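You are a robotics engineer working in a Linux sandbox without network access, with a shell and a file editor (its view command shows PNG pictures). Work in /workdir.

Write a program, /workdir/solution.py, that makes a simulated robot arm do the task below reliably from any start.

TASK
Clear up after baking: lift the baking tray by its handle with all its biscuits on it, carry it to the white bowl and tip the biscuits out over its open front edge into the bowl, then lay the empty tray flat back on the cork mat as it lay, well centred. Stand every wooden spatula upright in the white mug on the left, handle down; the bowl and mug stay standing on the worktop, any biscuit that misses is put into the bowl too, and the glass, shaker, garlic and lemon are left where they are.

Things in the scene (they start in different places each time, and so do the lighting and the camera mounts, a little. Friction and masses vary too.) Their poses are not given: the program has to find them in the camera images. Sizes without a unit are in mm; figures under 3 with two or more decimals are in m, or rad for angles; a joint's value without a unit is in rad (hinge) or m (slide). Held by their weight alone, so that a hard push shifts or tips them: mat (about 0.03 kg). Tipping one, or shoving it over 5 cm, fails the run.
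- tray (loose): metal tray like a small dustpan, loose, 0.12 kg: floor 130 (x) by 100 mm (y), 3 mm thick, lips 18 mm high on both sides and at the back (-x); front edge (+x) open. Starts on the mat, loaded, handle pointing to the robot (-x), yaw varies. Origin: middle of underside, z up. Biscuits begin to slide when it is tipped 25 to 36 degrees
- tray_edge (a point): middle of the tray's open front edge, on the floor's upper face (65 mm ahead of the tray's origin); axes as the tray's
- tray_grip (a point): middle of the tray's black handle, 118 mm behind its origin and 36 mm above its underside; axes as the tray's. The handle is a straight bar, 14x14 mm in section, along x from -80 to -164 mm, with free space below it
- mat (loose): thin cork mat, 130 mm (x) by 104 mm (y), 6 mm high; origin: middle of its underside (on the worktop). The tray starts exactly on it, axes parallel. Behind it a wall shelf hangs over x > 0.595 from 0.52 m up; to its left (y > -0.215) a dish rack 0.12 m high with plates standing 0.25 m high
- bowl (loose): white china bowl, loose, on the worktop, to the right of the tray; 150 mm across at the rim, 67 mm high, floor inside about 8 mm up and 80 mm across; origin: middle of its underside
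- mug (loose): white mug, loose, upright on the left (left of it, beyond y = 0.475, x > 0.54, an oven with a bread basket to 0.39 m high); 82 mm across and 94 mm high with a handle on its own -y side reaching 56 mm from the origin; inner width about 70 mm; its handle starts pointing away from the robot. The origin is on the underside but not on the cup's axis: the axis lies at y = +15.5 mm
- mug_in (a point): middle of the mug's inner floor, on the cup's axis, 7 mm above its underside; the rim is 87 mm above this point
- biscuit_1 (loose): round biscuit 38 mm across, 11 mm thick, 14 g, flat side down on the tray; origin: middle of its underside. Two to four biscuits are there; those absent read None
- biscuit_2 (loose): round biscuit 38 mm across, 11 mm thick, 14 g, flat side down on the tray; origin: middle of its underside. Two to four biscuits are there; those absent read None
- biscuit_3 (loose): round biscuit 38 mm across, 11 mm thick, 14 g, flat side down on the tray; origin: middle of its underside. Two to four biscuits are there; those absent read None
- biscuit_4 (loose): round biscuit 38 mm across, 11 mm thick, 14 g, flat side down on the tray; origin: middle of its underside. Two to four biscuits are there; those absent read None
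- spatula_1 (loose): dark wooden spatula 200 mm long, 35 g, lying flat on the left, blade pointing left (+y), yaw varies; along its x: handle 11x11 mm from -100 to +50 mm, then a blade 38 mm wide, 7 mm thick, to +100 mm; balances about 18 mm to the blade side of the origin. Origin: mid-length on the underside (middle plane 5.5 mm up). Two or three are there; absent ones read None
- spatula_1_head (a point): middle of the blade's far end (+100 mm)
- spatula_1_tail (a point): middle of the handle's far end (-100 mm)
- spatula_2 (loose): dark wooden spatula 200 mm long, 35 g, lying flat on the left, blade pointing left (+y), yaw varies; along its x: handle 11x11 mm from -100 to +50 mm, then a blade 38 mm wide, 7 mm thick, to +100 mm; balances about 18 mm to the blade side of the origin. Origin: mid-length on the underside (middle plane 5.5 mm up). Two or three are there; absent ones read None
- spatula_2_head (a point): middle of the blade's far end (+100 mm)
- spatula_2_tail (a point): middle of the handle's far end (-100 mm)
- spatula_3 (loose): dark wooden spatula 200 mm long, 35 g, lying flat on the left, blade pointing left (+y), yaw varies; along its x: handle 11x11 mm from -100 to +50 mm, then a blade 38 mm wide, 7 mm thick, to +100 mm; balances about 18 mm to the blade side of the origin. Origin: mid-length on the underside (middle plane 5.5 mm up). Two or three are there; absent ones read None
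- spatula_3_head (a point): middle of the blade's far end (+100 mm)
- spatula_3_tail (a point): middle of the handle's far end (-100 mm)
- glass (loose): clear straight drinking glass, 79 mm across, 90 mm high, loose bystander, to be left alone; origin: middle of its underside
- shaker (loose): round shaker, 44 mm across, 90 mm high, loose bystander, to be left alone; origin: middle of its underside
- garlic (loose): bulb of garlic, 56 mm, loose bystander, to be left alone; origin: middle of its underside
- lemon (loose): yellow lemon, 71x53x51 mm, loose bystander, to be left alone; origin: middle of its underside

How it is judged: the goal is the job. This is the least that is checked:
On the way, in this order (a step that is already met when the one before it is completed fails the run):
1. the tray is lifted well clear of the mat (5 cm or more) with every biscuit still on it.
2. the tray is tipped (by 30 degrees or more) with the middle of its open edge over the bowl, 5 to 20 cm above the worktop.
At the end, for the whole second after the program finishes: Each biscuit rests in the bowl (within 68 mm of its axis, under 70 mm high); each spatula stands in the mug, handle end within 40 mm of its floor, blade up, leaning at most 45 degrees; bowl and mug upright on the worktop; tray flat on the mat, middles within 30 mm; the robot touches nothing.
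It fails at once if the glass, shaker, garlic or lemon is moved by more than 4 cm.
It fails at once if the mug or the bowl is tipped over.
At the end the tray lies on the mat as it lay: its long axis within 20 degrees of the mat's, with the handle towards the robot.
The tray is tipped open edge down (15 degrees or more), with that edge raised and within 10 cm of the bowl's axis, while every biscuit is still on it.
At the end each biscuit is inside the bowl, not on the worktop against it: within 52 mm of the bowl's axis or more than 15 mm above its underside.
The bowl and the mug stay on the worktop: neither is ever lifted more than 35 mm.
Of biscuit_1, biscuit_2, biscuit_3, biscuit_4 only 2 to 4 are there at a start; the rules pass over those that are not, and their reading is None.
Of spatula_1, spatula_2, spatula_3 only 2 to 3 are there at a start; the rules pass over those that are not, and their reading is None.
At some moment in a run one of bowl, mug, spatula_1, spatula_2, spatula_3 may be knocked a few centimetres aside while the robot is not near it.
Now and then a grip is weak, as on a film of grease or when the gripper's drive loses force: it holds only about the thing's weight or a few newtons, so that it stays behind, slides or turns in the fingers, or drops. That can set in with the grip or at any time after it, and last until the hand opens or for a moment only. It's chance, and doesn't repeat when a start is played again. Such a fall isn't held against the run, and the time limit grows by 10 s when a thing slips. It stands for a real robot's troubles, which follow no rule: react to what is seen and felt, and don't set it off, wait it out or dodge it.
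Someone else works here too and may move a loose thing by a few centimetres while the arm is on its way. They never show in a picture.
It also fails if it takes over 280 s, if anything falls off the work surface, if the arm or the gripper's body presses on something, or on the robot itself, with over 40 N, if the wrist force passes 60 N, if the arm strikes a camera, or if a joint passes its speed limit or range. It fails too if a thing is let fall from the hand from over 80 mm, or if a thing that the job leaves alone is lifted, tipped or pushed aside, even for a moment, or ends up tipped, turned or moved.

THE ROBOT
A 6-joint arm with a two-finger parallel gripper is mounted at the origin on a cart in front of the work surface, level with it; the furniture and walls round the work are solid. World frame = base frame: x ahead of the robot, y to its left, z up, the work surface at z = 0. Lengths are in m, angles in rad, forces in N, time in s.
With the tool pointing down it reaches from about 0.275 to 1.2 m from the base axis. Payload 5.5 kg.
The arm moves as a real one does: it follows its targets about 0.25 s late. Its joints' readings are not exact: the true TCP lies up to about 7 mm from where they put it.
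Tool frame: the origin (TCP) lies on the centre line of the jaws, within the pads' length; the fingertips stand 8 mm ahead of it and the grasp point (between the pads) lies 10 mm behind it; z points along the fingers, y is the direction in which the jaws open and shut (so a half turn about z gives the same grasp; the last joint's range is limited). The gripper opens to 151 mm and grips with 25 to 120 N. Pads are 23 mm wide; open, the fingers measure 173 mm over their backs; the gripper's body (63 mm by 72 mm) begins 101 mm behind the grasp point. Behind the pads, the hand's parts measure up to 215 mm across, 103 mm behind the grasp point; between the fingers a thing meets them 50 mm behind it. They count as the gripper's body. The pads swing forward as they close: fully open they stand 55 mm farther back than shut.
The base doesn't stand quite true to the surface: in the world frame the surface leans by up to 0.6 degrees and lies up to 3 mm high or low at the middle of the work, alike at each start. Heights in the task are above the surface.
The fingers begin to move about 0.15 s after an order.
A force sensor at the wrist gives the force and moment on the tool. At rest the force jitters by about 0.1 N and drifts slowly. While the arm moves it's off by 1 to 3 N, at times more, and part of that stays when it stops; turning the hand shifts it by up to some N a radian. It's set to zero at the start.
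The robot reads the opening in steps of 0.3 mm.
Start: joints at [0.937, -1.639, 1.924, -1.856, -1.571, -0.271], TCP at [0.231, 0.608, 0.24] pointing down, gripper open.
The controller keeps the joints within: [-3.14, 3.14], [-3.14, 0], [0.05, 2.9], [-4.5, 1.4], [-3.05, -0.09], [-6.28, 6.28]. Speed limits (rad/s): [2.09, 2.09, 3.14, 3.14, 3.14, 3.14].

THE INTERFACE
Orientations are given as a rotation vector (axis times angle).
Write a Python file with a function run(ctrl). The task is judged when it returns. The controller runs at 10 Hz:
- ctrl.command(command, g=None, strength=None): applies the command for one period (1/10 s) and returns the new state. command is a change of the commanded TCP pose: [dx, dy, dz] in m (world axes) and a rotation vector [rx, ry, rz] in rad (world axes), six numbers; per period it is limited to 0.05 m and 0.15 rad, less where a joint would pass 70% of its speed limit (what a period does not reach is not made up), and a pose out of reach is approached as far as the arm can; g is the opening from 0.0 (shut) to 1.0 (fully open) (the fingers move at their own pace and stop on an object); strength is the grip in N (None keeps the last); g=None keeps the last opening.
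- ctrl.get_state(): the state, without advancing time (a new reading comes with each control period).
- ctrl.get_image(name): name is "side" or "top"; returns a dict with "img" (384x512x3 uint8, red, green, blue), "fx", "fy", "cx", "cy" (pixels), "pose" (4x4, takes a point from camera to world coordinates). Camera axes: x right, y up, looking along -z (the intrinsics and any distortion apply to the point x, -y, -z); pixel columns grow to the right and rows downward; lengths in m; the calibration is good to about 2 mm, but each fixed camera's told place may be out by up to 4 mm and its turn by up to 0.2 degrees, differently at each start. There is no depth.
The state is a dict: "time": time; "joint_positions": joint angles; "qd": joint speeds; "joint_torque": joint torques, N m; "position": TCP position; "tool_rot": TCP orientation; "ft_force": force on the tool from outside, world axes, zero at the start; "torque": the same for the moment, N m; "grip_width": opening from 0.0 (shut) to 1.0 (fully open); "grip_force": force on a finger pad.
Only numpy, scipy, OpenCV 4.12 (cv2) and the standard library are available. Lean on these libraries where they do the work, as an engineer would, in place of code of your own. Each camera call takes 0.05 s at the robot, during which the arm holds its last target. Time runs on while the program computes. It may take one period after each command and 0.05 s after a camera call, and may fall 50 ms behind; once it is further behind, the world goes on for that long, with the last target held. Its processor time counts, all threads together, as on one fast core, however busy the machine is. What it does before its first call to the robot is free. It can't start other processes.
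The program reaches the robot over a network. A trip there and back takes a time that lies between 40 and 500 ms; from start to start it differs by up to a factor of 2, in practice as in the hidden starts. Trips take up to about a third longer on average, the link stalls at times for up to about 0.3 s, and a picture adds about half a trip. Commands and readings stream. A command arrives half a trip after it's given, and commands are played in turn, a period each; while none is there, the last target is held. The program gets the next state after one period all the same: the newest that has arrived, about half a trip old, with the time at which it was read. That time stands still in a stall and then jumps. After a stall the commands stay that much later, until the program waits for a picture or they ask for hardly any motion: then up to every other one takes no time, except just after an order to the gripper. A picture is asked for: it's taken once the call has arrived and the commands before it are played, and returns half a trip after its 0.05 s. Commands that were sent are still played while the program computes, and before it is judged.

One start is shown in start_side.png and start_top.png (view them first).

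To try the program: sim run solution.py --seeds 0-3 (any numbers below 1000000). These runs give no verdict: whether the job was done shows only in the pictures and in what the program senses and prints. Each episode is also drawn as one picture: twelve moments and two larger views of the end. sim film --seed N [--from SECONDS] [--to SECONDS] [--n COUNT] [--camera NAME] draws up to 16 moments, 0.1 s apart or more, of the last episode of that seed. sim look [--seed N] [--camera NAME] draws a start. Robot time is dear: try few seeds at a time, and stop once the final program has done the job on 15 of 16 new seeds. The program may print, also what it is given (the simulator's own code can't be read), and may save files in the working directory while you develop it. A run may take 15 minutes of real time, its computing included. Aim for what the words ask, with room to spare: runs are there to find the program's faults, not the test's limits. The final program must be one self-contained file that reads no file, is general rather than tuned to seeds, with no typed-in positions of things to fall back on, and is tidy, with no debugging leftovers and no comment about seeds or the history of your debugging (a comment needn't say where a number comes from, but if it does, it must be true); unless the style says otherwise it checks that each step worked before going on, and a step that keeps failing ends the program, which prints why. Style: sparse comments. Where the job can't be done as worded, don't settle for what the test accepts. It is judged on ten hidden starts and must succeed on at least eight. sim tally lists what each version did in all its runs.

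View /workdir/start_side.png

View /workdir/start_top.png

```bash
cd /workdir; ls -la; sim --help; sim run --help; sim film --help; sim look --help; nproc; python3 -V
```

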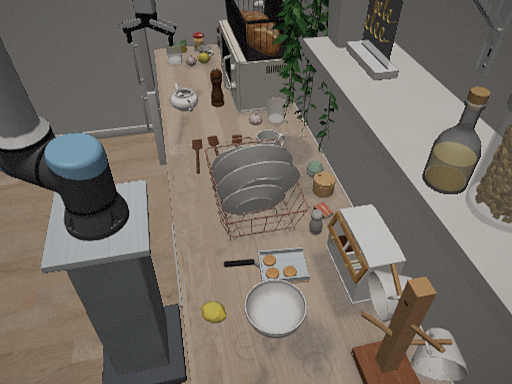

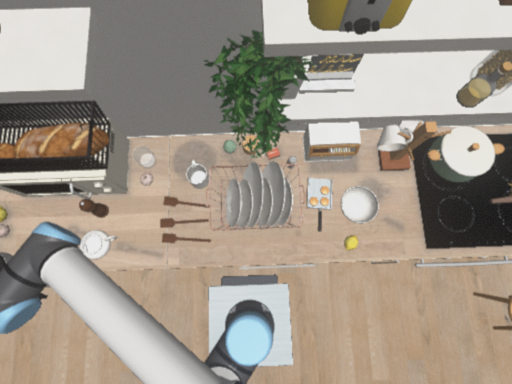

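```text
total 648
drwxr-xr-x  3 agent agent   4096 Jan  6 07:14 .
drwxr-xr-x 23 root  root    4096 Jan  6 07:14 ..
drwxr-xr-x  2 agent agent   4096 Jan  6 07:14 pics
-rw-r--r--  1 agent agent 352445 Jan  1  1970 start_side.png
-rw-r--r--  1 agent agent 291137 Jan  1  1970 start_top.png
usage: sim [-h] {run,look,film,tally} ...

positional arguments:
  {run,look,film,tally}

options:
  -h, --help            show this help message and exit
usage: sim run [-h] [--seeds SEEDS] [--film] program

positional arguments:
  program

options:
  -h, --help     show this help message and exit
  --seeds SEEDS
  --film
usage: sim film [-h] [--seed SEED] [--from START] [--to STOP] [--n N]
                [--camera CAMERA]

options:
  -h, --help       show this help message and exit
  --seed SEED
  --from START
  --to STOP
  --n N
  --camera CAMERA
usage: sim look [-h] [--seed SEED] [--camera CAMERA]

options:
  -h, --help       show this help message and exit
  --seed SEED
  --camera CAMERA
4
Python 3.13.15
```

```bash
cd /workdir; mkdir -p data; cat > probe.py <<'E'
import numpy as np, pickle, time, os
def run(ctrl):
    s=ctrl.get_state(); print(s)
    d={n:ctrl.get_image(n) for n in ("top","side")}
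    for n in d: print(n,{k:v for k,v in d[n].items() if k!='img'})
    print(ctrl.get_state()['time'])
    d2={n:ctrl.get_image(n) for n in ("top","side")}
    print(ctrl.get_state()['time'])
    k=len([f for f in os.listdir('data') if f.startswith('start')])
    pickle.dump((s,d,d2),open(f'data/start_{int(time.time()*1000)}.pkl','wb'))
E
sim run probe.py --seeds 0-1; ls data pics; sim look --seed 2; sim tally
```

```text
seed 0: ran (1.93 s)
  peaks (forces smoothed over 0.04 s; joint_speed as a share of its limit): {'wrist_N': 0.02, 'joint_speed': 0.0}
  printed:
    {'time': 0.0, 'joint_positions': array([ 0.93698651, -1.63870739,  1.92422578, -1.85629475, -1.5708    ,
           -0.27103517]), 'qd': array([ 0.00047133, -0.00022926, -0.0009868 , -0.00082127, -0.00052852,
           -0.00039665]), 'joint_torque': array([-1.28155238e-01, -4.00631439e+01, -4.71723972e+01, -4.55412860e+00,
            1.79810979e-03,  9.95313877e-03]), 'position': array([0.23068973, 0.60768588, 0.23999765]), 'tool_rot': array([ 2.58572450e+00,  1.78425626e+00, -2.77491090e-05]), 'ft_force': array([0., 0., 0.]), 'torque': array([-3.72108151e-05, -5.23568056e-04,  3.16711762e-04]), 'grip_force': 0.0, 'grip_width': 0.9990716180371354}
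    top {'fx': 330.6401146781151, 'fy': 330.6401146781151, 'cx': 252.4778593368799, 'cy': 192.38008172258495, 'pose': array([[-2.69255348e-03,  9.76572819e-01, -2.15170349e-01,
             2.22932574e-01],
           [-9.99960918e-01, -8.17441741e-04,  8.80305709e-03,
            -3.13344183e-03],
           [ 8.42093705e-03,  2.15185643e-01,  9.76536854e-01,
             1.33984146e+00],
           [ 0.00000000e+00,  0.00000000e+00,  0.00000000e+00,
             1.00000000e+00]])}
    side {'fx': 420.3413231015733, 'fy': 420.3413231015733, 'cx': 258.6692118698866, 'cy': 188.0158535722515, 'pose': array([[ 0.96610233,  0.18847865, -0.17641453,  0.25727011],
           [-0.25759573,  0.65866425, -0.70696948, -0.96560024],
           [-0.01705071,  0.72844849,  0.68488836,  0.95388655],
           [ 0.        ,  0.        ,  0.        ,  1.        ]])}
    0.2667
    0.5917
seed 1: ran (2.11 s)
  peaks (forces smoothed over 0.04 s; joint_speed as a share of its limit): {'wrist_N': 0.02, 'joint_speed': 0.0}
  printed:
    {'time': 0.0, 'joint_positions': array([ 0.93700297, -1.63869231,  1.92420283, -1.85631113, -1.57079535,
           -0.27099165]), 'qd': array([-0.0003432 ,  0.00034493, -0.00081307, -0.00038007,  0.00173806,
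            0.0006311 ]), 'joint_torque': array([-1.22813372e-01, -4.00954462e+01, -4.71602052e+01, -4.55047033e+00,
            2.90190704e-02,  2.30392497e-02]), 'position': array([0.2306901 , 0.60770686, 0.2400055 ]), 'tool_rot': array([-2.58575497e+00, -1.78422562e+00, -5.85762404e-06]), 'ft_force': array([0., 0., 0.]), 'torque': array([0.00606845, 0.0040454 , 0.00228666]), 'grip_force': 0.0, 'grip_width': 0.9990716180371354}
    top {'fx': 330.6401146781151, 'fy': 330.6401146781151, 'cx': 252.4778593368799, 'cy': 192.38008172258495, 'pose': array([[-0.01901777,  0.98139686, -0.19104588,  0.22517565],
           [-0.99975192, -0.01645022,  0.01501658, -0.01459947],
           [ 0.01159448,  0.19128407,  0.98146624,  1.33702248],
           [ 0.        ,  0.        ,  0.        ,  1.        ]])}
    side {'fx': 420.3413231015733, 'fy': 420.3413231015733, 'cx': 258.6692118698866, 'cy': 188.0158535722515, 'pose': array([[ 0.9716765 ,  0.17250667, -0.1615123 ,  0.27485042],
           [-0.2361766 ,  0.68550822, -0.68869375, -0.96023653],
           [-0.00808626,  0.70733296,  0.70683427,  0.97676973],
           [ 0.        ,  0.        ,  0.        ,  1.        ]])}
    0.3167
    0.7667
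2 run
data:
start_1799219691236.pkl
start_1799219691870.pkl

pics:
picture: /workdir/pics/look_1.png
version 1, probe.py: 2 runs, on seeds 0-1; peak wrist force 0 N, highest fall 0 mm, largest shift of a thing to be left alone 0 mm
The program as it stands hasn't run.
```

```bash
cd /workdir; sed -i '/print/d' probe.py; sim run probe.py --seeds 2-15 | grep -c ran; ls -l data pics; python3 - <<'E'
import pickle,glob,cv2,numpy as np
fs=sorted(glob.glob('data/start*'))
print(len(fs))
s,d,d2=pickle.load(open(fs[0],'rb'))
print(np.abs(d['top']['img'].astype(int)-d2['top']['img']).mean(),d['top'].keys())
cv2.imwrite('a.png',cv2.resize(d['top']['img'][110:290,110:420,::-1],None,fx=5,fy=5,interpolation=cv2.INTER_CUBIC))
cv2.imwrite('b.png',cv2.resize(d['side']['img'][70:360,140:400,::-1],None,fx=4,fy=4,interpolation=cv2.INTER_CUBIC))
E
```

View /workdir/a.png

View /workdir/b.png

View /workdir/pics/look_1.png

```text
0
data:
total 4616
-rw-r--r-- 1 agent agent 2361132 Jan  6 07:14 start_1799219691236.pkl
-rw-r--r-- 1 agent agent 2361132 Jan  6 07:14 start_1799219691870.pkl

pics:
total 344
-rw-r--r-- 1 agent agent 350102 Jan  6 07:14 look_1.png
2
1.5926700168185763 dict_keys(['img', 'fx', 'fy', 'cx', 'cy', 'pose'])
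```

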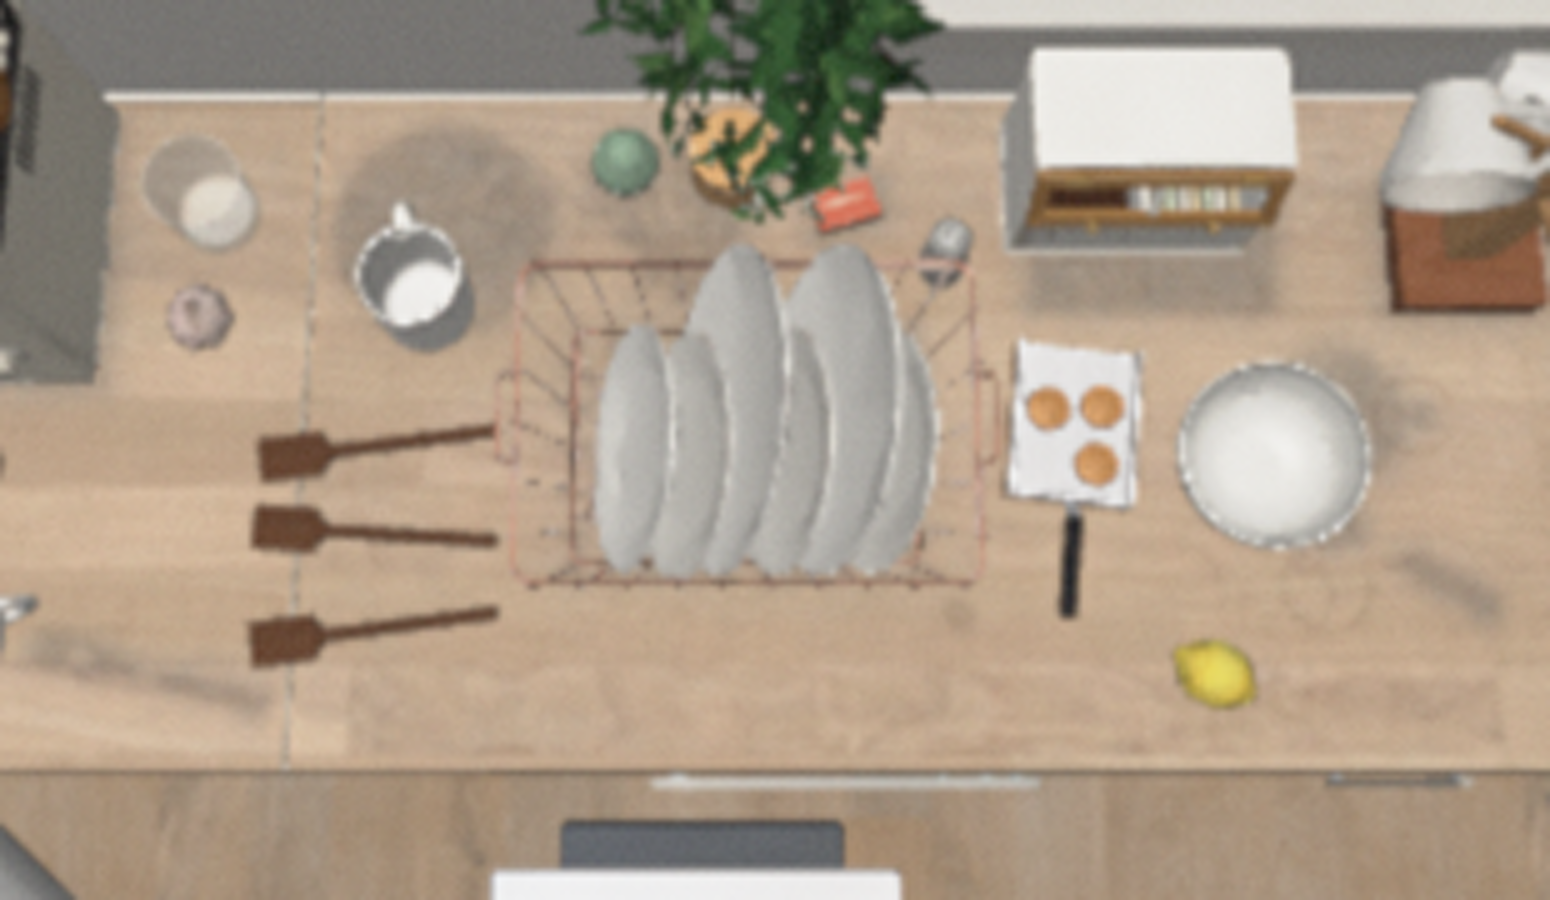

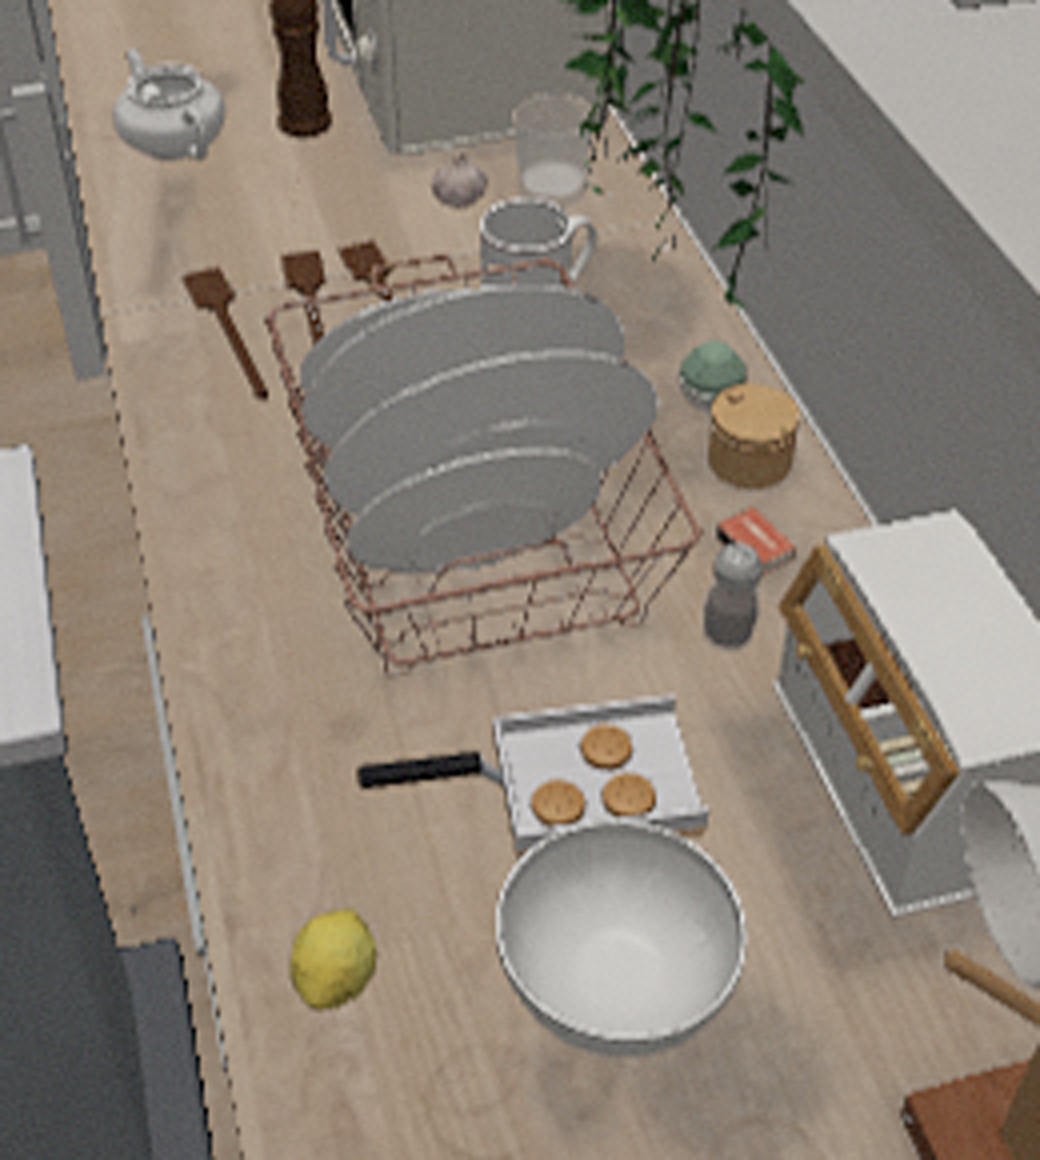

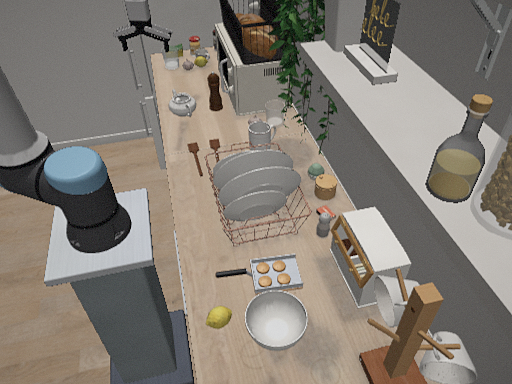

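```bash
cd /workdir; cat probe.py; sim run probe.py --seeds 2-5; sim tally
```

```text
import numpy as np, pickle, time, os
def run(ctrl):
    d={n:ctrl.get_image(n) for n in ("top","side")}
    d2={n:ctrl.get_image(n) for n in ("top","side")}
    k=len([f for f in os.listdir('data') if f.startswith('start')])
    pickle.dump((s,d,d2),open(f'data/start_{int(time.time()*1000)}.pkl','wb'))
seed 2: stopped at 0.82 s: the program stopped with an error, or used up its computing time (0.82 s)
  peaks (forces smoothed over 0.04 s; joint_speed as a share of its limit): {'wrist_N': 0.02, 'joint_speed': 0.0}
  printed:
    Traceback (most recent call last):
      File "/workdir/probe.py", line 6, in run
        pickle.dump((s,d,d2),open(f'data/start_{int(time.time()*1000)}.pkl','wb'))
                     ^
    NameError: name 's' is not defined. Did you mean: 'os'?
seed 3: stopped at 0.83 s: the program stopped with an error, or used up its computing time (0.83 s)
  peaks (forces smoothed over 0.04 s; joint_speed as a share of its limit): {'wrist_N': 0.02, 'joint_speed': 0.0}
  printed:
    Traceback (most recent call last):
      File "/workdir/probe.py", line 6, in run
        pickle.dump((s,d,d2),open(f'data/start_{int(time.time()*1000)}.pkl','wb'))
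                     ^
    NameError: name 's' is not defined. Did you mean: 'os'?
seed 4: stopped at 0.76 s: the program stopped with an error, or used up its computing time (0.76 s)
  peaks (forces smoothed over 0.04 s; joint_speed as a share of its limit): {'wrist_N': 0.02, 'joint_speed': 0.0}
  printed:
    Traceback (most recent call last):
      File "/workdir/probe.py", line 6, in run
        pickle.dump((s,d,d2),open(f'data/start_{int(time.time()*1000)}.pkl','wb'))
                     ^
    NameError: name 's' is not defined. Did you mean: 'os'?
seed 5: stopped at 0.97 s: the program stopped with an error, or used up its computing time (0.97 s)
  peaks (forces smoothed over 0.04 s; joint_speed as a share of its limit): {'wrist_N': 0.02, 'joint_speed': 0.0}
  printed:
    Traceback (most recent call last):
      File "/workdir/probe.py", line 6, in run
        pickle.dump((s,d,d2),open(f'data/start_{int(time.time()*1000)}.pkl','wb'))
                     ^
    NameError: name 's' is not defined. Did you mean: 'os'?
4 run
version 1, probe.py: 2 runs, on seeds 0-1; peak wrist force 0 N, highest fall 0 mm, largest shift of a thing to be left alone 0 mm
version 2, probe.py: 18 runs, on seeds 2-15; peak wrist force 0 N, highest fall 0 mm, largest shift of a thing to be left alone 0 mm
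The program as it stands hasn't run.
```

```bash
cd /workdir; cat > probe.py <<'E'
import numpy as np, pickle, time, os
def run(ctrl):
    s=ctrl.get_state()
    d={n:ctrl.get_image(n) for n in ("top","side")}
    d2={n:ctrl.get_image(n) for n in ("top","side")}
    pickle.dump((s,d,d2),open(f'data/start_{int(time.time()*1000)}.pkl','wb'))
E
sim run probe.py --seeds 2-15 | grep -c ran; cat > ortho.py <<'E'
import pickle,glob,cv2,numpy as np
def proj(c,P):
    P=np.asarray(P,float);T=c['pose'];q=(P-T[:3,3])@T[:3,:3]
    return np.stack([c['cx']+c['fx']*q[...,0]/-q[...,2],c['cy']+c['fy']*q[...,1]/q[...,2]],-1)
def ortho(c,z,x0,x1,y0,y1,r=.001):
    X,Y=np.meshgrid(np.arange(x1,x0,-r),np.arange(y1,y0,-r),indexing='ij')
    uv=proj(c,np.stack([X,Y,X*0+z],-1)).astype(np.float32)
    return cv2.remap(c['img'],uv[...,0],uv[...,1],cv2.INTER_CUBIC)
def grid(im,x0,x1,y0,y1,r):
    im=im.copy()
    for x in np.arange(np.ceil(x0*10)/10,x1,.1):
        i=int((x1-x)/r); cv2.line(im,(0,i),(im.shape[1],i),(0,0,255),1); cv2.putText(im,f'{x:.1f}',(0,i),0,.4,(0,0,255))
    for y in np.arange(np.ceil(y0*10)/10,y1,.1):
        i=int((y1-y)/r); cv2.line(im,(i,0),(i,im.shape[0]),(0,0,255),1); cv2.putText(im,f'{y:.1f}',(i,10),0,.4,(0,0,255))
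    return im
D=[pickle.load(open(f,'rb')) for f in sorted(glob.glob('data/start*'))]
if __name__=='__main__':
    b=(.2,.95,-.8,.7)
    cv2.imwrite('a.png',np.vstack([grid(ortho(D[0][1][n],0,*b),*b,.001) for n in('top','side')])[...,::-1])
    b=(.25,.85,-.62,.55)
    I=[ortho(d[1]['top'],0,*b,.002) for d in D]
    cv2.imwrite('b.png',np.vstack([np.hstack(I[i:i+3]) for i in range(0,15,3)])[...,::-1])
E
python3 ortho.py
```

View /workdir/a.png

View /workdir/b.png

```text
14
```

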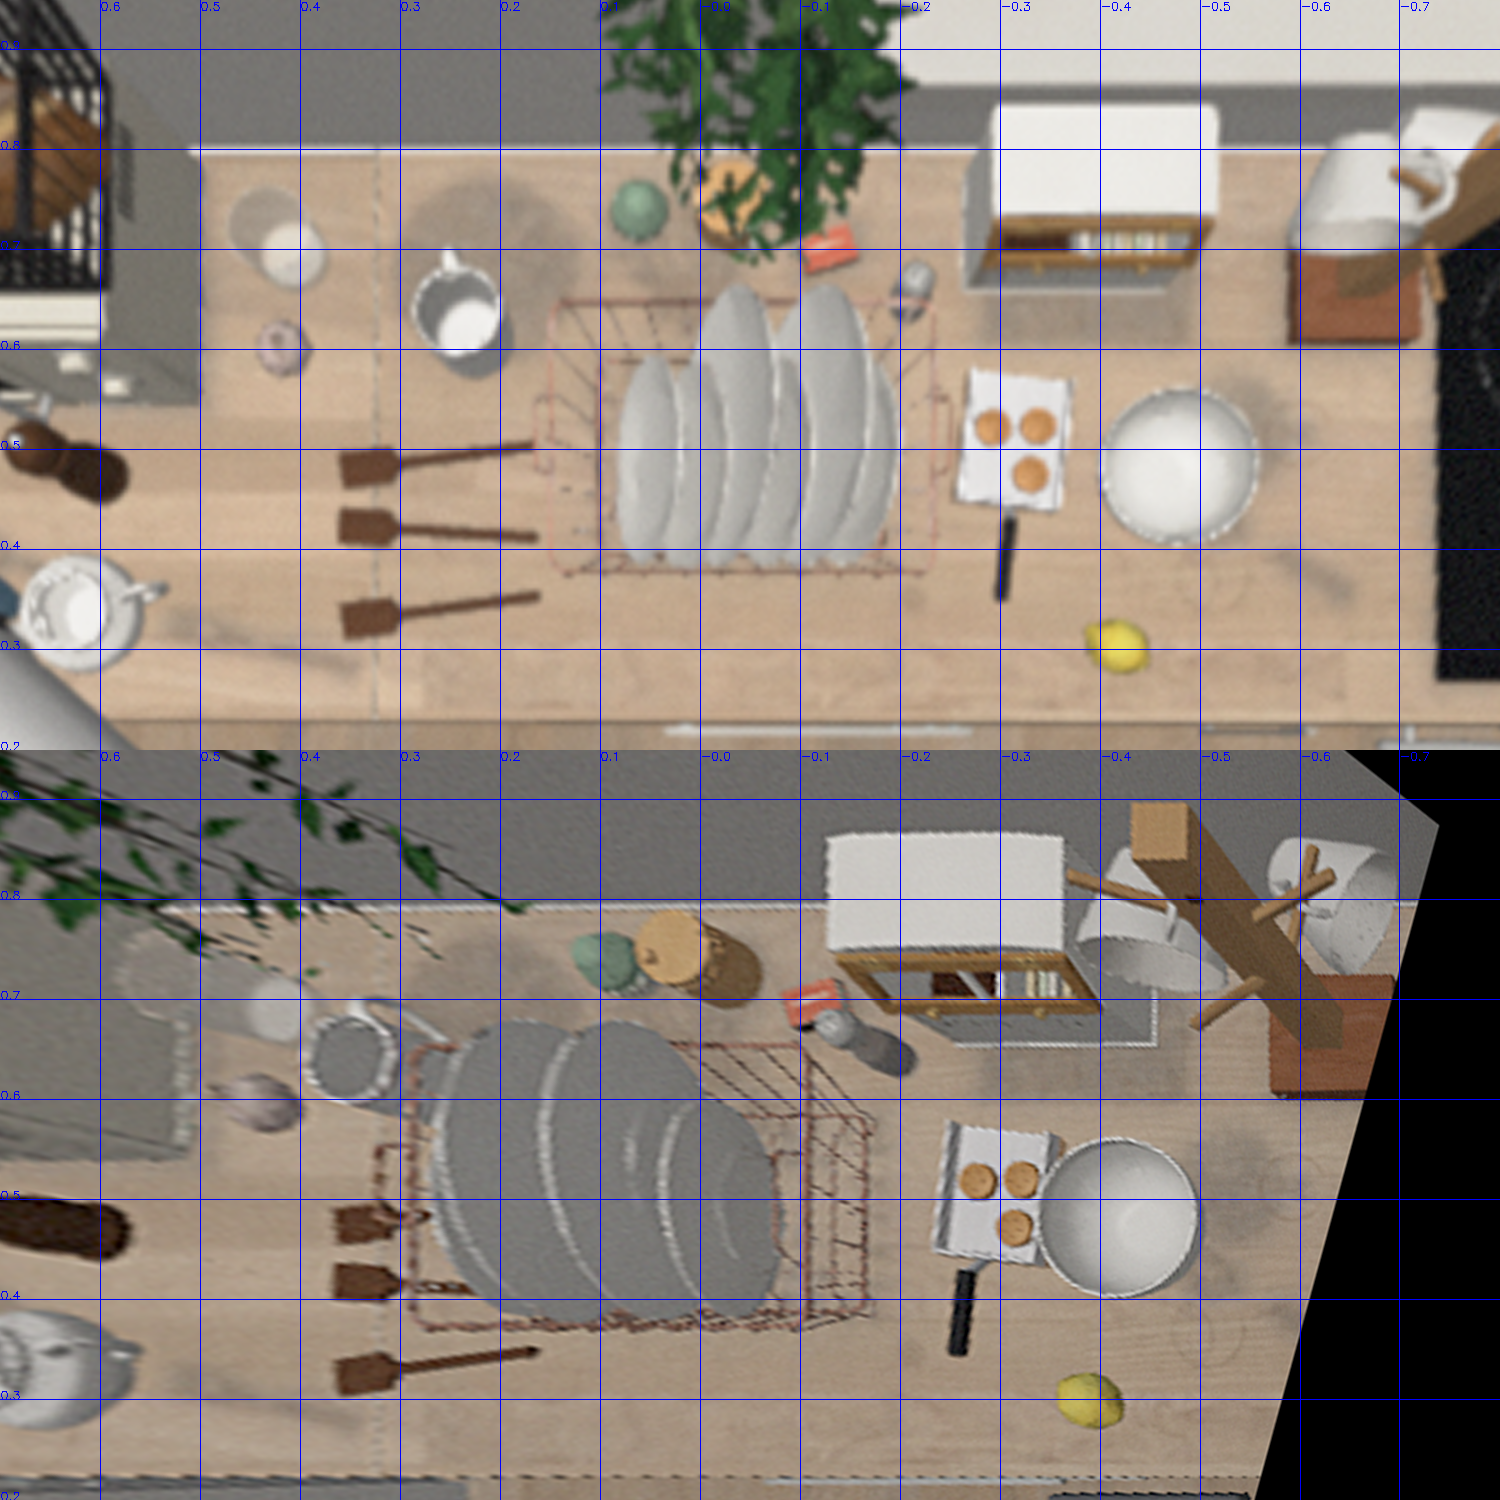

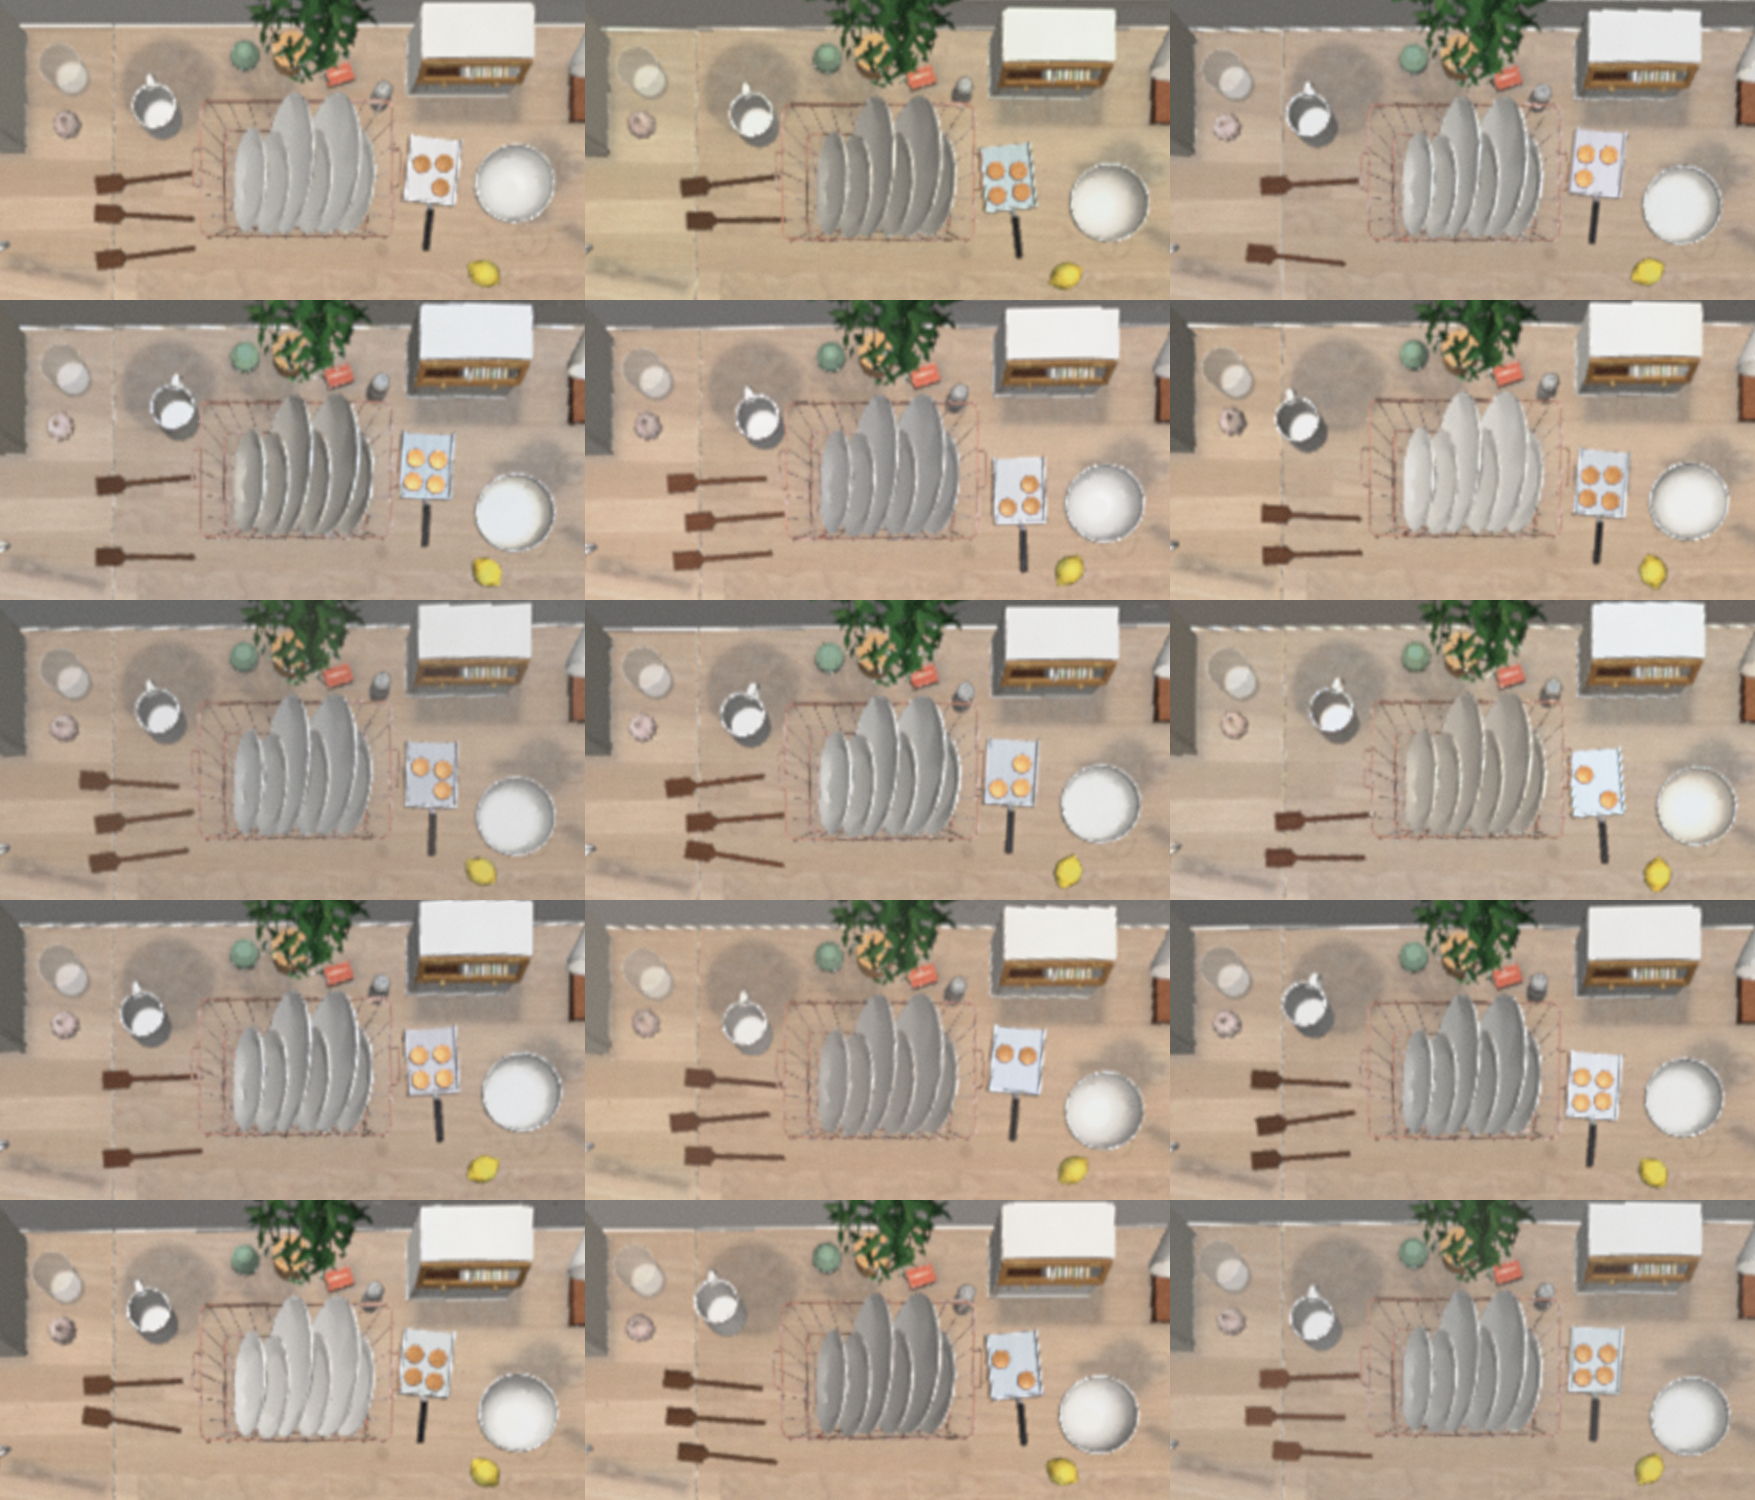

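```bash
cd /workdir; cat > kin.py <<'E'
import numpy as np
from scipy.spatial.transform import Rotation as Rot
X,Y,Z=np.eye(3)
def unit(a): return np.array([np.cos(a),np.sin(a),0.])
def fk(q):
    er,n=unit(q[0]),unit(q[0]+np.pi/2)
    d=lambda a:np.cos(a)*er-np.sin(a)*Z
    sh=.181*Z; el=sh+.613*d(q[1]); w1=el+.571*d(q[1]+q[2]); s=q[1:4].sum()
    a5=d(s+np.pi/2); w2=w1+.174*n+.12*a5
    tz=np.cos(q[4])*n+np.sin(q[4])*d(s); tx=np.cos(q[5])*a5+np.sin(q[5])*np.cross(tz,a5)
    p=w2+.391*tz; ty=np.cross(tz,tx)
    caps=[(0*Z,sh+.03*Z,.085),(sh+.05*n,sh+.2*n,.078),(sh+.176*n,el+.176*n,.06),(el+.05*n,el+.19*n,.06),(el+.039*n,w1+.039*n,.045),
      (w1+.01*n,w1+.17*n,.047),(w2-.15*a5,w2+.01*a5,.047),(w2-.01*tz,w2+.13*tz,.047),(p-.25*tz,p-.13*tz,.045),(p-.11*tz-.035*ty,p-.11*tz+.035*ty,.03)]
    return p,np.c_[tx,ty,tz],caps
def ik(p,R):
    tz=R[:,2]; w2=p-.391*tz
    q1=np.arctan2(w2[1],w2[0])-np.arcsin(.174/np.hypot(*w2[:2]))
    er,n=unit(q1),unit(q1+np.pi/2)
    q5=-np.arccos(tz@n); a5=np.cross(tz,n); a5/=np.linalg.norm(a5)
    s=np.arctan2(-a5[2],a5@er)-np.pi/2
    w=w2-.12*a5-.181*Z; r,h=w@er,w[2]
    q3=np.arccos((r*r+h*h-.613**2-.571**2)/(2*.613*.571))
    q2=np.arctan2(-h,r)-np.arctan2(.571*np.sin(q3),.613+.571*np.cos(q3))
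    return np.array([q1,q2,q3,s-q2-q3,q5,np.arctan2(R[:,0]@np.cross(tz,a5),R[:,0]@a5)])
def hand(az,tilt):
    return (Rot.from_euler('ZY',[az,-tilt])*Rot.from_euler('X',np.pi)).as_matrix()
BOX=dict(oven=((.54,.475,0),(1,1,.39)),shelf=((.595,-1,.52),(1,0.05,.6)),rack=((.36,-.215,0),(.63,.15,.12)),plates=((.38,-.17,0),(.6,.08,.25)),mill=((.44,.56,0),(.5,.63,.18)),pot=((.27,.52,0),(.39,.67,.1)),table=((-.2,-1,-1),(1,1,0)))
def clear(q):
    _,_,c=fk(q); t=np.linspace(0,1,25)[:,None]; P=[a+(b-a)*t for a,b,r in c]; o={}
    for k,(lo,hi) in BOX.items():
        o[k]=min(np.linalg.norm(np.maximum(np.maximum(lo-P[i],P[i]-hi),0),axis=1).min()-c[i][2] for i in range(2,10))
    o['self']=min(np.linalg.norm(P[i][:,None]-P[j],axis=2).min()-c[i][2]-c[j][2] for i in(0,1,2) for j in range(5,10))
    o['fore']=min(np.linalg.norm(P[4][:,None]-P[j],axis=2).min()-c[4][2]-c[j][2] for j in range(8,10))
    return {k:int(v*1000) for k,v in o.items() if v<.09}
if __name__=='__main__':
    np.set_printoptions(precision=2,suppress=True)
    q=np.array([0.93698651,-1.63870739,1.92422578,-1.85629475,-1.5708,-0.27103517]);p,R,_=fk(q);print(p*1000,Rot.from_matrix(R).as_rotvec(),ik(p,R)-q)
    r=np.radians
    def show(n,p,az,t):
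        q=ik(np.array(p),hand(r(az),r(t)));print(n,p,az,t,q,clear(q))
    for t in(10,15,20,25,30):
        show('tray',(.36,-.28,.04),-8,t);show('tray',(.36,-.28,.04),8,t);show('carry',(.26,-.46,.12),0,t);show('pour',(.36,-.48,.22),0,t-48)
    for t in(15,20,25,30,35,45):
        show('spat',(.5,.31,.008),82,-t);show('spat',(.5,.29,.008),90,-t);show('spat',(.33,.3,.008),98,-t)
    for az in(0,-15,-30,-45):
      for t in(45,55,65,75):
        show('mug',(.59,.2,.135),az,t);show('mug',(.61,.3,.135),az,t)
E
python3 kin.py
```

```text
[230.69 607.69 240.76] [ 2.59  1.78 -0.  ] [0. 0. 0. 0. 0. 0.]
tray (0.36, -0.28, 0.04) -8 10 [-1.2  -1.94  2.57 -2.29 -1.42 -1.05] {'rack': 12, 'plates': 50}
tray (0.36, -0.28, 0.04) 8 10 [-1.22 -1.92  2.55 -2.24 -1.4  -1.35] {'rack': 19, 'plates': 59}
carry (0.26, -0.46, 0.12) 0 10 [-1.53 -1.83  2.32 -2.07 -1.4  -1.53] {}
pour (0.36, -0.48, 0.22) 0 -38 [-0.9  -1.39  1.76 -1.49 -2.08 -0.78] {'shelf': -47}
tray (0.36, -0.28, 0.04) -8 15 [-1.28 -2.    2.62 -2.31 -1.33 -1.13] {'rack': 13, 'plates': 53}
tray (0.36, -0.28, 0.04) 8 15 [-1.31 -1.96  2.58 -2.23 -1.31 -1.44] {'rack': 24, 'plates': 65}
carry (0.26, -0.46, 0.12) 0 15 [-1.6  -1.85  2.34 -2.06 -1.31 -1.61] {}
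pour (0.36, -0.48, 0.22) 0 -33 [-0.93 -1.44  1.79 -1.55 -2.02 -0.85] {'shelf': -30}
tray (0.36, -0.28, 0.04) -8 20 [-1.38 -2.05  2.67 -2.3  -1.24 -1.22] {'rack': 17, 'plates': 57}
tray (0.36, -0.28, 0.04) 8 20 [-1.4  -1.99  2.62 -2.21 -1.22 -1.54] {'rack': 29, 'plates': 71}
carry (0.26, -0.46, 0.12) 0 20 [-1.68 -1.86  2.37 -2.04 -1.22 -1.68] {}
pour (0.36, -0.48, 0.22) 0 -28 [-0.97 -1.49  1.83 -1.62 -1.97 -0.91] {'shelf': -1}
tray (0.36, -0.28, 0.04) -8 25 [-1.49 -2.11  2.72 -2.28 -1.15 -1.32] {'rack': 21, 'plates': 62}
tray (0.36, -0.28, 0.04) 8 25 [-1.5  -2.02  2.65 -2.17 -1.14 -1.65] {'rack': 35, 'plates': 78}
carry (0.26, -0.46, 0.12) 0 25 [-1.75 -1.87  2.39 -2.01 -1.14 -1.76] {}
pour (0.36, -0.48, 0.22) 0 -23 [-1.   -1.53  1.87 -1.68 -1.91 -0.96] {'shelf': 29}
tray (0.36, -0.28, 0.04) -8 30 [-1.6  -2.18  2.76 -2.22 -1.05 -1.44] {'rack': 26, 'plates': 67, 'self': 73}
tray (0.36, -0.28, 0.04) 8 30 [-1.6  -2.04  2.67 -2.11 -1.05 -1.76] {'rack': 42, 'plates': 84}
carry (0.26, -0.46, 0.12) 0 30 [-1.82 -1.87  2.4  -1.97 -1.06 -1.85] {}
pour (0.36, -0.48, 0.22) 0 -18 [-1.04 -1.58  1.9  -1.73 -1.84 -1.02] {'shelf': 62}
spat (0.5, 0.31, 0.008) 82 -15 [ 0.41 -1.42  2.16 -2.17 -1.79 -1.01] {'oven': 16, 'table': 84}
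spat (0.5, 0.29, 0.008) 90 -15 [ 0.39 -1.45  2.2  -2.23 -1.81 -1.17] {'oven': 38, 'table': 84}
spat (0.33, 0.3, 0.008) 98 -15 [ 0.55 -1.66  2.42 -2.22 -1.81 -1.14] {'table': 84}
spat (0.5, 0.31, 0.008) 82 -20 [ 0.45 -1.38  2.11 -2.11 -1.86 -0.95] {'oven': -16, 'table': 81}
spat (0.5, 0.29, 0.008) 90 -20 [ 0.43 -1.41  2.17 -2.18 -1.89 -1.11] {'oven': 9, 'table': 81}
spat (0.33, 0.3, 0.008) 98 -20 [ 0.61 -1.61  2.38 -2.18 -1.88 -1.07] {'table': 81}
spat (0.5, 0.31, 0.008) 82 -25 [ 0.49 -1.33  2.07 -2.04 -1.92 -0.9 ] {'oven': -38, 'table': 77}
spat (0.5, 0.29, 0.008) 90 -25 [ 0.48 -1.37  2.13 -2.12 -1.96 -1.05] {'oven': -12, 'table': 77}
spat (0.33, 0.3, 0.008) 98 -25 [ 0.67 -1.56  2.34 -2.13 -1.94 -1.  ] {'table': 77}
spat (0.5, 0.31, 0.008) 82 -30 [ 0.52 -1.29  2.02 -1.97 -1.98 -0.84] {'oven': -42, 'mill': 86, 'table': 73}
spat (0.5, 0.29, 0.008) 90 -30 [ 0.52 -1.33  2.09 -2.06 -2.02 -0.99] {'oven': -15, 'table': 73}
spat (0.33, 0.3, 0.008) 98 -30 [ 0.72 -1.5   2.31 -2.07 -2.   -0.93] {'table': 73}
spat (0.5, 0.31, 0.008) 82 -35 [ 0.55 -1.24  1.98 -1.89 -2.03 -0.78] {'oven': -45, 'mill': 62, 'table': 68}
spat (0.5, 0.29, 0.008) 90 -35 [ 0.55 -1.28  2.06 -1.99 -2.08 -0.92] {'oven': -14, 'mill': 75, 'table': 68}
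spat (0.33, 0.3, 0.008) 98 -35 [ 0.76 -1.45  2.27 -2.   -2.06 -0.86] {'pot': 83, 'table': 68}
spat (0.5, 0.31, 0.008) 82 -45 [ 0.6  -1.14  1.88 -1.72 -2.12 -0.65] {'oven': -47, 'mill': 16, 'table': 54}
spat (0.5, 0.29, 0.008) 90 -45 [ 0.62 -1.19  1.98 -1.84 -2.19 -0.79] {'oven': -14, 'mill': 22, 'table': 54, 'fore': 84}
spat (0.33, 0.3, 0.008) 98 -45 [ 0.83 -1.34  2.19 -1.85 -2.15 -0.71] {'pot': 46, 'table': 54, 'fore': 88}
mug (0.59, 0.2, 0.135) 0 45 [ 0.08 -1.73  2.66 -3.29 -1.63  0.06] {'rack': 63, 'plates': 55}
mug (0.61, 0.3, 0.135) 0 45 [ 0.33 -1.58  2.53 -3.28 -1.8   0.24] {'plates': 67}
mug (0.59, 0.2, 0.135) 0 55 [ 0.09 -1.55  2.75 -3.73 -1.65  0.05] {'rack': 49, 'plates': 55, 'self': 83}
mug (0.61, 0.3, 0.135) 0 55 [ 0.37 -1.44  2.6  -3.66 -1.87  0.22] {'plates': 59}
mug (0.59, 0.2, 0.135) 0 65 [ 0.11 -1.25  2.8  -4.26 -1.67  0.04] {'rack': 33, 'plates': 55, 'self': 67}
mug (0.61, 0.3, 0.135) 0 65 [ 0.41 -1.22  2.63 -4.08 -1.94  0.18] {'rack': 68, 'plates': 72}
mug (0.59, 0.2, 0.135) 0 75 [ 0.12 -0.91  2.79 -4.76 -1.68  0.03] {'rack': 15, 'plates': 55, 'table': 44, 'self': 34, 'fore': 89}
mug (0.61, 0.3, 0.135) 0 75 [ 0.44 -0.98  2.62 -4.49 -1.99  0.12] {'rack': 42, 'plates': 76, 'table': 45, 'fore': 80}
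mug (0.59, 0.2, 0.135) -15 45 [ 0.27 -1.65  2.58 -3.21 -1.94  0.4 ] {'rack': 69, 'plates': 76}
mug (0.61, 0.3, 0.135) -15 45 [ 0.47 -1.52  2.44 -3.13 -2.07  0.57] {}
mug (0.59, 0.2, 0.135) -15 55 [ 0.34 -1.48  2.64 -3.6  -2.05  0.37] {'rack': 57, 'plates': 74}
mug (0.61, 0.3, 0.135) -15 55 [ 0.54 -1.39  2.49 -3.45 -2.2   0.53] {'oven': 88, 'fore': 83}
mug (0.59, 0.2, 0.135) -15 65 [ 0.39 -1.24  2.67 -4.03 -2.16  0.31] {'rack': 44, 'plates': 81, 'fore': 86}
mug (0.61, 0.3, 0.135) -15 65 [ 0.6  -1.2   2.51 -3.82 -2.33  0.45] {'oven': 86, 'rack': 73, 'fore': 72}
mug (0.59, 0.2, 0.135) -15 75 [ 0.44 -0.99  2.64 -4.46 -2.24  0.21] {'rack': 31, 'plates': 83, 'table': 47, 'fore': 54}
mug (0.61, 0.3, 0.135) -15 75 [ 0.64 -0.99  2.47 -4.22 -2.43  0.31] {'oven': 86, 'rack': 56, 'table': 51, 'fore': 51}
mug (0.59, 0.2, 0.135) -30 45 [ 0.4  -1.58  2.47 -3.   -2.17  0.75] {'rack': 79, 'plates': 87, 'fore': 86}
mug (0.61, 0.3, 0.135) -30 45 [ 0.56 -1.47  2.32 -2.86 -2.25  0.93] {'oven': 71, 'fore': 79}
mug (0.59, 0.2, 0.135) -30 55 [ 0.48 -1.44  2.52 -3.3  -2.33  0.74] {'rack': 71, 'plates': 76, 'fore': 71}
mug (0.61, 0.3, 0.135) -30 55 [ 0.63 -1.36  2.36 -3.09 -2.42  0.92] {'oven': 69, 'fore': 64}
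mug (0.59, 0.2, 0.135) -30 65 [ 0.55 -1.25  2.53 -3.65 -2.49  0.66] {'rack': 62, 'fore': 58}
mug (0.61, 0.3, 0.135) -30 65 [ 0.69 -1.21  2.38 -3.38 -2.59  0.85] {'oven': 64, 'fore': 51}
mug (0.59, 0.2, 0.135) -30 75 [ 0.6  -1.02  2.5  -4.07 -2.62  0.49] {'rack': 42, 'table': 61, 'fore': 38}
mug (0.61, 0.3, 0.135) -30 75 [ 0.73 -1.01  2.35 -3.76 -2.74  0.67] {'oven': 61, 'pot': 55, 'table': 75, 'fore': 40}
mug (0.59, 0.2, 0.135) -45 45 [ 0.47 -1.53  2.35 -2.69 -2.31  1.14] {'fore': 74}
mug (0.61, 0.3, 0.135) -45 45 [ 0.6  -1.42  2.19 -2.52 -2.34  1.31] {'oven': 28, 'fore': 71}
mug (0.59, 0.2, 0.135) -45 55 [ 0.55 -1.42  2.38 -2.85 -2.49  1.17] {'rack': 88, 'fore': 58}
mug (0.61, 0.3, 0.135) -45 55 [ 0.67 -1.34  2.21 -2.61 -2.52  1.37] {'oven': 29, 'fore': 56}
mug (0.59, 0.2, 0.135) -45 65 [ 0.61 -1.29  2.4  -3.04 -2.67  1.18] {'rack': 83, 'fore': 46}
mug (0.61, 0.3, 0.135) -45 65 [ 0.72 -1.24  2.22 -2.69 -2.7   1.43] {'oven': 29, 'mill': 61, 'fore': 44}
mug (0.59, 0.2, 0.135) -45 75 [ 0.65 -1.11  2.4  -3.31 -2.85  1.1 ] {'rack': 79, 'fore': 36}
mug (0.61, 0.3, 0.135) -45 75 [ 0.76 -1.13  2.23 -2.76 -2.88  1.48] {'oven': 29, 'mill': 25, 'pot': 67, 'fore': 35}
```

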